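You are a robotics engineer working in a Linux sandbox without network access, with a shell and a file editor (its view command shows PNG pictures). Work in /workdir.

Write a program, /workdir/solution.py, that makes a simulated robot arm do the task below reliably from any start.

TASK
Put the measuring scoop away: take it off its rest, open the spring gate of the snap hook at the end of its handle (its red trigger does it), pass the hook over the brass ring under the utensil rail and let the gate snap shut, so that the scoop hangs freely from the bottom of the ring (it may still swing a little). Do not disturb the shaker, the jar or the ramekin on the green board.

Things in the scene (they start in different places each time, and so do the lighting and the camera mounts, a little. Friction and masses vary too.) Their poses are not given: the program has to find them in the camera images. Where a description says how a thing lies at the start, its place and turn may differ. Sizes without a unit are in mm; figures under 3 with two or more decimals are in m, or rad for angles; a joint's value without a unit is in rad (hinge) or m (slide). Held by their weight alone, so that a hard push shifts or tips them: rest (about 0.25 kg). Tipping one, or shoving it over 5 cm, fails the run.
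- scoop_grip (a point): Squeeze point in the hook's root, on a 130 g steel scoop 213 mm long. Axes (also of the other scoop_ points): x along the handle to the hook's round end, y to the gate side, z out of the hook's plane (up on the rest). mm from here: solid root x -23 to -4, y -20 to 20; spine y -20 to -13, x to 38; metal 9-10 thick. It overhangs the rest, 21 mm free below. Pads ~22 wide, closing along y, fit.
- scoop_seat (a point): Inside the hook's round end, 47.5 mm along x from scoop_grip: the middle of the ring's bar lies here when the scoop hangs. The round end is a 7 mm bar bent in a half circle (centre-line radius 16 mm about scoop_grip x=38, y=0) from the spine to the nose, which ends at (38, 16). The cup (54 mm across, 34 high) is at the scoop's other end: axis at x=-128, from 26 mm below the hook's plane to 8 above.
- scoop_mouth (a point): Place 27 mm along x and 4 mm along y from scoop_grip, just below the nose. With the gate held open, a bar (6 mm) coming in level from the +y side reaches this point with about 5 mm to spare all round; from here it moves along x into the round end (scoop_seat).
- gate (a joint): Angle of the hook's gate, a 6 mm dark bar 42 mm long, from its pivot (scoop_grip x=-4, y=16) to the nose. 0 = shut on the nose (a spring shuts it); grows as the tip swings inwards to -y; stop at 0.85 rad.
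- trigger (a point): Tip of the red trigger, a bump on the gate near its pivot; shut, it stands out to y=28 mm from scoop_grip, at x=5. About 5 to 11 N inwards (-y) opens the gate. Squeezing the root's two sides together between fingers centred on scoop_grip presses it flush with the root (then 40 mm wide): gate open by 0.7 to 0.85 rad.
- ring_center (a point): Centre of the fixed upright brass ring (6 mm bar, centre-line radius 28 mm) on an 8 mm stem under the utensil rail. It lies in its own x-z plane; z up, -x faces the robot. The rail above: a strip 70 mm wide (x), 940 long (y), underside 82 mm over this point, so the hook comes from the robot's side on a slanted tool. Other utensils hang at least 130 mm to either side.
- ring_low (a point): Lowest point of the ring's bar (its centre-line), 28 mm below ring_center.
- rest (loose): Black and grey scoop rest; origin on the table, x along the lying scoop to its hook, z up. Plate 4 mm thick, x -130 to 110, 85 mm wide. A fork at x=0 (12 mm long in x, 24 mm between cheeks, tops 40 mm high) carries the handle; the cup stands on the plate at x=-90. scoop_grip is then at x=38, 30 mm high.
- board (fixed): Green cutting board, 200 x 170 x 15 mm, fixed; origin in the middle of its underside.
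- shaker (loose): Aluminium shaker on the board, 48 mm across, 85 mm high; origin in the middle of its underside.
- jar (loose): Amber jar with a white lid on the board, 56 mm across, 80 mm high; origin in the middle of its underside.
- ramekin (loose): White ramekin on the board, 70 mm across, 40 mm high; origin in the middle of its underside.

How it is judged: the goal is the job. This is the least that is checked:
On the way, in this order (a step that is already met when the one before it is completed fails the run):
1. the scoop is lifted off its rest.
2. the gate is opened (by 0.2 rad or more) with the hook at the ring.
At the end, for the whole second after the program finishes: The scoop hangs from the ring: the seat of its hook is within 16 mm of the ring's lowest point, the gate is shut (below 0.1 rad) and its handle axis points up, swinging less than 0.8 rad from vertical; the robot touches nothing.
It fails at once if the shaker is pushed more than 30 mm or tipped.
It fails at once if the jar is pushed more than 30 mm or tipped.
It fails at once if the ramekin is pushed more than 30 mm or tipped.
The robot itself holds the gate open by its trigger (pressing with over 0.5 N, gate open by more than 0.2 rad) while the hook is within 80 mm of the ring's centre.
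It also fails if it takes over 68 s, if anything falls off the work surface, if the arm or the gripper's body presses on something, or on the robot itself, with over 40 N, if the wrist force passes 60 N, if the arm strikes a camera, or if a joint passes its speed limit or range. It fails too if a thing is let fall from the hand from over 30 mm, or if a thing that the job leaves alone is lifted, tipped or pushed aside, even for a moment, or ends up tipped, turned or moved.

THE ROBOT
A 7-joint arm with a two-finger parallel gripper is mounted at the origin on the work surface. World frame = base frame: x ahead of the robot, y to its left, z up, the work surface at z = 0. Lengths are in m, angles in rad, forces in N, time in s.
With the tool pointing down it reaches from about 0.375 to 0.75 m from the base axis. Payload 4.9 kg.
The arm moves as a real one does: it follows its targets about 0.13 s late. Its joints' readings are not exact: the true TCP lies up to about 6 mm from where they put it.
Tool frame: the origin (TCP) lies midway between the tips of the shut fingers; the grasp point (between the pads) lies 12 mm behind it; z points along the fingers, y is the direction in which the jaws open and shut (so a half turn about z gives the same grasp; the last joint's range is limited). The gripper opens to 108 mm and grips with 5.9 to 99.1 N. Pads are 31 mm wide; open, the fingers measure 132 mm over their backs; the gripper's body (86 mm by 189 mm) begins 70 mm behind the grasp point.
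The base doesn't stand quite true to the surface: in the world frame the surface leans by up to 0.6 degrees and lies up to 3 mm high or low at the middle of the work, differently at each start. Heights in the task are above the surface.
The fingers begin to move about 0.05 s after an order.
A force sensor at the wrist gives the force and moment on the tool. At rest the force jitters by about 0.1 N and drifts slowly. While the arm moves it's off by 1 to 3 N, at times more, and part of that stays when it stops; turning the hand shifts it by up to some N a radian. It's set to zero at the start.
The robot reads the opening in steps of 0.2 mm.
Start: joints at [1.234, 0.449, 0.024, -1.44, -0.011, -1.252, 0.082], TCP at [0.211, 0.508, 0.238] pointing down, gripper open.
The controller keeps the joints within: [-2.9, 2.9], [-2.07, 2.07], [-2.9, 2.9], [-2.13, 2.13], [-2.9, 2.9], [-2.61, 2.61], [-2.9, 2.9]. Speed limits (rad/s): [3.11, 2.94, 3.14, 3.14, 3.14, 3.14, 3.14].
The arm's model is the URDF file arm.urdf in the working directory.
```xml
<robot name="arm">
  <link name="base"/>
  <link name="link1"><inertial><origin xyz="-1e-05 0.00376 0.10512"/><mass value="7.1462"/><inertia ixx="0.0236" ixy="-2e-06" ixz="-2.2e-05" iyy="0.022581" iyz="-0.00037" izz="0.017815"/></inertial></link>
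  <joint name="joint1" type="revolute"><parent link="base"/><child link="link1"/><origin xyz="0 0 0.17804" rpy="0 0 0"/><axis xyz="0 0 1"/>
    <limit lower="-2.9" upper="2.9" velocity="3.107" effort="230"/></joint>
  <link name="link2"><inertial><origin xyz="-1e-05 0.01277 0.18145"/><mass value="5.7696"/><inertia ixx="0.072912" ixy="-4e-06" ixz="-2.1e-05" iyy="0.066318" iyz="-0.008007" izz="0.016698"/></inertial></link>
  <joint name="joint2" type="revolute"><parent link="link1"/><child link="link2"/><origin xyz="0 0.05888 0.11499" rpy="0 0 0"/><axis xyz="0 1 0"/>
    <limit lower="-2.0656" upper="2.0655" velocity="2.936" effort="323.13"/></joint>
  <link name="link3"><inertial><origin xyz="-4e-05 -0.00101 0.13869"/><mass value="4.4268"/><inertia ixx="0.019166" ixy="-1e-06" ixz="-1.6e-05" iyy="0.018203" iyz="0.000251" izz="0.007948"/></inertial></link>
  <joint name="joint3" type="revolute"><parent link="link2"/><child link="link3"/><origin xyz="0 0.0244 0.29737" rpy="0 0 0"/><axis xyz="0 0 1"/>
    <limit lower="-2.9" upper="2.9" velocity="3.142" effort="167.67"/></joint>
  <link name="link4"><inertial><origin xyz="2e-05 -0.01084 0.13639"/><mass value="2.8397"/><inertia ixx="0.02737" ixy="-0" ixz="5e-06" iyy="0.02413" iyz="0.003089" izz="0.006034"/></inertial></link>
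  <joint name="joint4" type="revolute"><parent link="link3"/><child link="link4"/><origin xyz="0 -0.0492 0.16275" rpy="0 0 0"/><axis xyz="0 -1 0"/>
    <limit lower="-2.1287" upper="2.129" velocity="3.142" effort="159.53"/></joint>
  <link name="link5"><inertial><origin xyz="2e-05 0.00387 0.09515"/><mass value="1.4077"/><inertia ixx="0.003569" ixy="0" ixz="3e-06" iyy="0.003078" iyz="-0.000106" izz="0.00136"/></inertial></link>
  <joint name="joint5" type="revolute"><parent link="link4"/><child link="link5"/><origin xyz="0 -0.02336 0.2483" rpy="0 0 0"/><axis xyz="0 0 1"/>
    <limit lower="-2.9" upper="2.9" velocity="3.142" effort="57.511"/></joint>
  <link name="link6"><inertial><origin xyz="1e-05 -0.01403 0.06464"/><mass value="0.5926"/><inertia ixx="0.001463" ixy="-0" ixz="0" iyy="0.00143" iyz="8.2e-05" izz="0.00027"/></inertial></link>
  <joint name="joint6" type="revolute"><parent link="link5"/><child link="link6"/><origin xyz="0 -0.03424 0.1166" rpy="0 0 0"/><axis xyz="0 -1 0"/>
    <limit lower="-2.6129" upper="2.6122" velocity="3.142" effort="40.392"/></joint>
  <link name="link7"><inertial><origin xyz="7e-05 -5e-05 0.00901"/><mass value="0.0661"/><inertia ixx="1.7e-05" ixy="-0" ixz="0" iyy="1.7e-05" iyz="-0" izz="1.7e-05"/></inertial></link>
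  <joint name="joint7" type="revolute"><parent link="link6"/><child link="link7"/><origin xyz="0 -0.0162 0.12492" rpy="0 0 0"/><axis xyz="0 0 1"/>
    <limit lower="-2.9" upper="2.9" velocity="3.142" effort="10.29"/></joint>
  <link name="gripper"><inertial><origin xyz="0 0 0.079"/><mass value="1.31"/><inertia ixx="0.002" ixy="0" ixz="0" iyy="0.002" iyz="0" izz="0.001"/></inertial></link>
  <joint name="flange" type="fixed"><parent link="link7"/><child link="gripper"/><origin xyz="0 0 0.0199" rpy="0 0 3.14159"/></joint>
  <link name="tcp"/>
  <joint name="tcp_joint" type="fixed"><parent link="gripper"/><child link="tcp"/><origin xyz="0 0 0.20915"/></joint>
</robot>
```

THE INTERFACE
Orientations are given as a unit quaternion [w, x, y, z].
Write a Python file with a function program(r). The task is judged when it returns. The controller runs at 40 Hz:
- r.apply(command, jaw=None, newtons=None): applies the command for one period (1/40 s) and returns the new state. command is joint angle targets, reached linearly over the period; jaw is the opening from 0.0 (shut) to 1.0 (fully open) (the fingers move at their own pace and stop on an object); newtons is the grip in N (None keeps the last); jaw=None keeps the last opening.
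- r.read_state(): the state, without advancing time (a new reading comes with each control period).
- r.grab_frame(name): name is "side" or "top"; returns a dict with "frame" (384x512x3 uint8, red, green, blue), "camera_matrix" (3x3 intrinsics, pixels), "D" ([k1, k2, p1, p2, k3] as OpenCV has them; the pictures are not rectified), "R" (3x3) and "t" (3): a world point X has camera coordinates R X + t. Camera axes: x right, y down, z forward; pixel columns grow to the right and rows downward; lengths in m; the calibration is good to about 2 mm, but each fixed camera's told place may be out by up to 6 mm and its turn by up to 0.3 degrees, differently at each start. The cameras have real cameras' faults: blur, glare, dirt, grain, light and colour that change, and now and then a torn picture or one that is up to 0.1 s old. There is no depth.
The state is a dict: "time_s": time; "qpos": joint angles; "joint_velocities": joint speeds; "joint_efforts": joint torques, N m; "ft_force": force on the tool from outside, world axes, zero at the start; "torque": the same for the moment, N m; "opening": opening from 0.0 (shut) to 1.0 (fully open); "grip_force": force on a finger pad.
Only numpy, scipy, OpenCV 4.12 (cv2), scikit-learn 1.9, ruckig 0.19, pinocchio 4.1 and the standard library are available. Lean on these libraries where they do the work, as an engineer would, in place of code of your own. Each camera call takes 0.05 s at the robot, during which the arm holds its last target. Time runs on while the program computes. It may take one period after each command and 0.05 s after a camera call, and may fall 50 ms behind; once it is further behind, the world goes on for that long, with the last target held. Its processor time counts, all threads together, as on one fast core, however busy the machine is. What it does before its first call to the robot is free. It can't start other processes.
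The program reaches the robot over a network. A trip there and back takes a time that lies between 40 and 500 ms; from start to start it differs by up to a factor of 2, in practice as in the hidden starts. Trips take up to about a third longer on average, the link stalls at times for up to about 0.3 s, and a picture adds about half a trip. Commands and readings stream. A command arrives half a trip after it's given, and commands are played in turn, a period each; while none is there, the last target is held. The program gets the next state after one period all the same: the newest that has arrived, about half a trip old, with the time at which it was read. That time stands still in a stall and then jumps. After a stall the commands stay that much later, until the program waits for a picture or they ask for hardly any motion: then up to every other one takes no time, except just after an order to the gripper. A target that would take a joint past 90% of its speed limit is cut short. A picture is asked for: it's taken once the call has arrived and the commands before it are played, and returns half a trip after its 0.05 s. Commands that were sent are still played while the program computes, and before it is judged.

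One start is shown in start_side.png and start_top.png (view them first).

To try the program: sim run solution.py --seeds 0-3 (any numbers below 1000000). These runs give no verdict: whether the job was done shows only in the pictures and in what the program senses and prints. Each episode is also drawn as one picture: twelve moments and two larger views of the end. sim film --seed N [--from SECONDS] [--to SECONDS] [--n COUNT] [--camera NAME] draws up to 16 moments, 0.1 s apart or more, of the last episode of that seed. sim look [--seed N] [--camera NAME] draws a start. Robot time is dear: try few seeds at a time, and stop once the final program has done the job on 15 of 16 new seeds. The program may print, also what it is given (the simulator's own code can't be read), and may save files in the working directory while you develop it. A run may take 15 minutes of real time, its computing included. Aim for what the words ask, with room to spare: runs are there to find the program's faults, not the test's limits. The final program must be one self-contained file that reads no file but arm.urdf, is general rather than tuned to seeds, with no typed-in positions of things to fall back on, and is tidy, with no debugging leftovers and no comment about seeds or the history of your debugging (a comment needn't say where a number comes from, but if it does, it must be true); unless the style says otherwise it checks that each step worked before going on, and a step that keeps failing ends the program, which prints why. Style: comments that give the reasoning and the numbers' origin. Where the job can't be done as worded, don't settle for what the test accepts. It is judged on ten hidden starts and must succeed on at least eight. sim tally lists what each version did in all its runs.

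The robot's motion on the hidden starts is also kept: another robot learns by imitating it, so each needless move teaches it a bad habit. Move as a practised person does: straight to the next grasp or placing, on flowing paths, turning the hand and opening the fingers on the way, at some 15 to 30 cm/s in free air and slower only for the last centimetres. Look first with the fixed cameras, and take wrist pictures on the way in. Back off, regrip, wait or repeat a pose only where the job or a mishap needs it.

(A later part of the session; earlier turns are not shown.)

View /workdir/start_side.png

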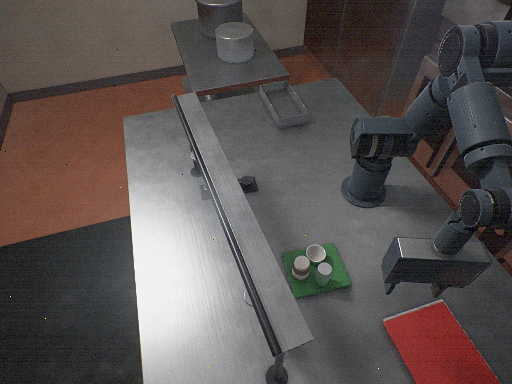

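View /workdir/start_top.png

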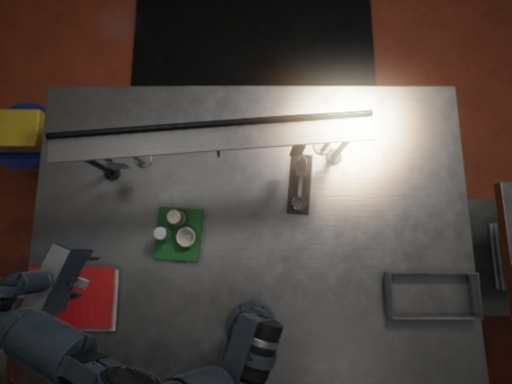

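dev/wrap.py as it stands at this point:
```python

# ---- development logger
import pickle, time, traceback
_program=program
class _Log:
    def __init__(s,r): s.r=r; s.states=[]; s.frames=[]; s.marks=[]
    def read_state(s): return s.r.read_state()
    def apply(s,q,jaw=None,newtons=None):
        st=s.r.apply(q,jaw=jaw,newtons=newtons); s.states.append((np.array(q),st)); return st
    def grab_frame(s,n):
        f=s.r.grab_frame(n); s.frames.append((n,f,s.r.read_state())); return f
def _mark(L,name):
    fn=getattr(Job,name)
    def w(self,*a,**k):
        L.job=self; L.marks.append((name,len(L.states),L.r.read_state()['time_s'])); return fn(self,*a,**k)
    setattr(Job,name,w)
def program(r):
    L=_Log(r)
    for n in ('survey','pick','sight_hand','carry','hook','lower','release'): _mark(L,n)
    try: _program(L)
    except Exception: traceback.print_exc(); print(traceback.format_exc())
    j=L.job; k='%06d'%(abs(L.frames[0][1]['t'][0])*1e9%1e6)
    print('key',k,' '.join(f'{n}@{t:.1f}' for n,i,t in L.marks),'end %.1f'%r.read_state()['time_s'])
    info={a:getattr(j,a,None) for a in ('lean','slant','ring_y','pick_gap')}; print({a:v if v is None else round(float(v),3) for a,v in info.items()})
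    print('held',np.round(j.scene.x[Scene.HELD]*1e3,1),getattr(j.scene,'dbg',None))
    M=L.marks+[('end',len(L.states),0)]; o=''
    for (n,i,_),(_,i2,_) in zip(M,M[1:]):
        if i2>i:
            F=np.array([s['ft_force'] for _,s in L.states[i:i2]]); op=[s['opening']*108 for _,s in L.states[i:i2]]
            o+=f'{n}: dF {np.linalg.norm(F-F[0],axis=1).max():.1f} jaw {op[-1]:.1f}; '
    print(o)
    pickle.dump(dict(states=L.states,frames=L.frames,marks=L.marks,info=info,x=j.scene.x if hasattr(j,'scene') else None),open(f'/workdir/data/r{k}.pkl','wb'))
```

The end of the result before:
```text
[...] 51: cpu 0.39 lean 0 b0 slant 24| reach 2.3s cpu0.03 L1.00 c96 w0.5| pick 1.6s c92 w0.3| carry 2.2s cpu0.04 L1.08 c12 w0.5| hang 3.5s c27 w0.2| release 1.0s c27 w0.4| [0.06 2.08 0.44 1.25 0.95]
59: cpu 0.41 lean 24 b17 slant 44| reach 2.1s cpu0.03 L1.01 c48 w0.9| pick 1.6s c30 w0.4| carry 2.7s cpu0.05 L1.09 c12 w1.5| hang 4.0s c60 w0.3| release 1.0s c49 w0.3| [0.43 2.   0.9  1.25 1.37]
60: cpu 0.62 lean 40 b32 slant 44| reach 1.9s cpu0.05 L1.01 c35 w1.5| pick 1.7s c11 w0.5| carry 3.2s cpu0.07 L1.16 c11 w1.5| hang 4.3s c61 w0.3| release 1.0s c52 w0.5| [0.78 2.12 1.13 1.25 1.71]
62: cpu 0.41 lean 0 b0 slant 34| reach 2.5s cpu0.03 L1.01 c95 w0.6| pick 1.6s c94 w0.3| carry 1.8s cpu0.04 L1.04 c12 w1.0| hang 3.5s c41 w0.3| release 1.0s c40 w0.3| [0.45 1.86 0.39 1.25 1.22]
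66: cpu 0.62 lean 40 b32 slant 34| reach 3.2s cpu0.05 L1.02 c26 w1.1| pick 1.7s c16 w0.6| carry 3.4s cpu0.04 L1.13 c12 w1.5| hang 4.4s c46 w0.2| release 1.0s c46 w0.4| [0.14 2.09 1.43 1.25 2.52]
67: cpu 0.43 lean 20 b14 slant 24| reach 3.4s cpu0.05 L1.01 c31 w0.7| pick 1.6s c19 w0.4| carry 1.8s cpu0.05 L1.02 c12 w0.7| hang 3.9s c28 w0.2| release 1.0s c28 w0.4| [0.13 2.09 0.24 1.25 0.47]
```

```bash
cd /workdir/dev; cat >> fake.py <<'E'
    if len(sys.argv)>1 and len(sys.argv)<7:
        Q=np.array(r.log); print('  q4 min at',Q[:,3].argmin()*DT,Q[:,3].min(),'of',len(Q)*DT)
        b=hand_balls(.04); g=j.obstacles.gaps(ball_centres(np.array([link_poses(q+j.scene.x[Scene.JOINTS]) for q in Q]),b),b[:,4],False)[0]; i=np.unravel_index(g.argmin(),g.shape); print('  gap',g.min(),i[0]*DT,b[i[1]]*1e3,tool_pose(Q[i[0]])[:3,3])
E
python fake.py 60 27 50 34 | cut -c1-150
python - <<'E'
s=open('wrap.py').read().replace("('survey','pick','sight_hand','carry','hook','lower','release')","('survey','reach','pick','sight_hand','squeeze','carry','thread','turn_upright','release')").replace("'pick_gap'","'back'").replace(",getattr(j.scene,'dbg',None)",",[k[1] for k in j.scene.edges if k[1]=='held'],'hand edges',[j.scene.agreeing(p,'hand') for p in j.scene.slack]")
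open('wrap.py','w').write(s)
E
```

```text
60: cpu 0.61 lean 40 b32 slant 44| reach 1.9s cpu0.05 L1.01 c35 w1.5| pick 1.7s c11 w0.5| carry 3.2s cpu0.06 L1.16 c11 w1.5| hang 4.3s c61 w0.3| relea
  q4 min at 9.700000000000001 -2.117507899746351 of 11.925
  gap 0.011687893124363576 3.6 [7000.   24.  -92. -101.    3.] [0.46 0.33 0.02]
27: cpu 0.54 lean 24 b17 slant 30| reach 2.3s cpu0.05 L1.01 c19 w0.7| pick 1.6s c8 w0.5| carry 2.0s cpu0.05 L1.10 c3 w1.5| hang 4.0s c37 w0.3| release
  q4 min at 8.9 -2.108930558397218 of 10.725000000000001
  gap 0.0035306150005295217 4.2250000000000005 [7000.    24.   -92.  -127.5    3. ] [0.47 0.15 0.04]
50: cpu 0.53 lean 24 b17 slant 36| reach 2.1s cpu0.06 L1.21 c19 w0.9| pick 1.6s c9 w0.6| carry 2.4s cpu0.05 L1.12 c2 w1.5| hang 4.0s c46 w0.3| release
  q4 min at 9.075000000000001 -2.1007381583805222 of 10.975000000000001
  gap 0.0020341131473088896 4.05 [7000.   24.  -92. -101.    3.] [0.38 0.25 0.03]
34: cpu 0.64 lean 40 b32 slant 36| reach 3.8s cpu0.06 L1.01 c25 w1.1| pick 1.7s c1 w0.6| carry 3.1s cpu0.06 L1.12 c8 w1.5| hang 4.4s c49 w0.2| release
  q4 min at 6.275 -2.0961322888169347 of 13.8
  gap 0.0004887034688145289 4.7250000000000005 [7000.   24.   92. -101.    3.] [ 0.48 -0.35  0.02]
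```

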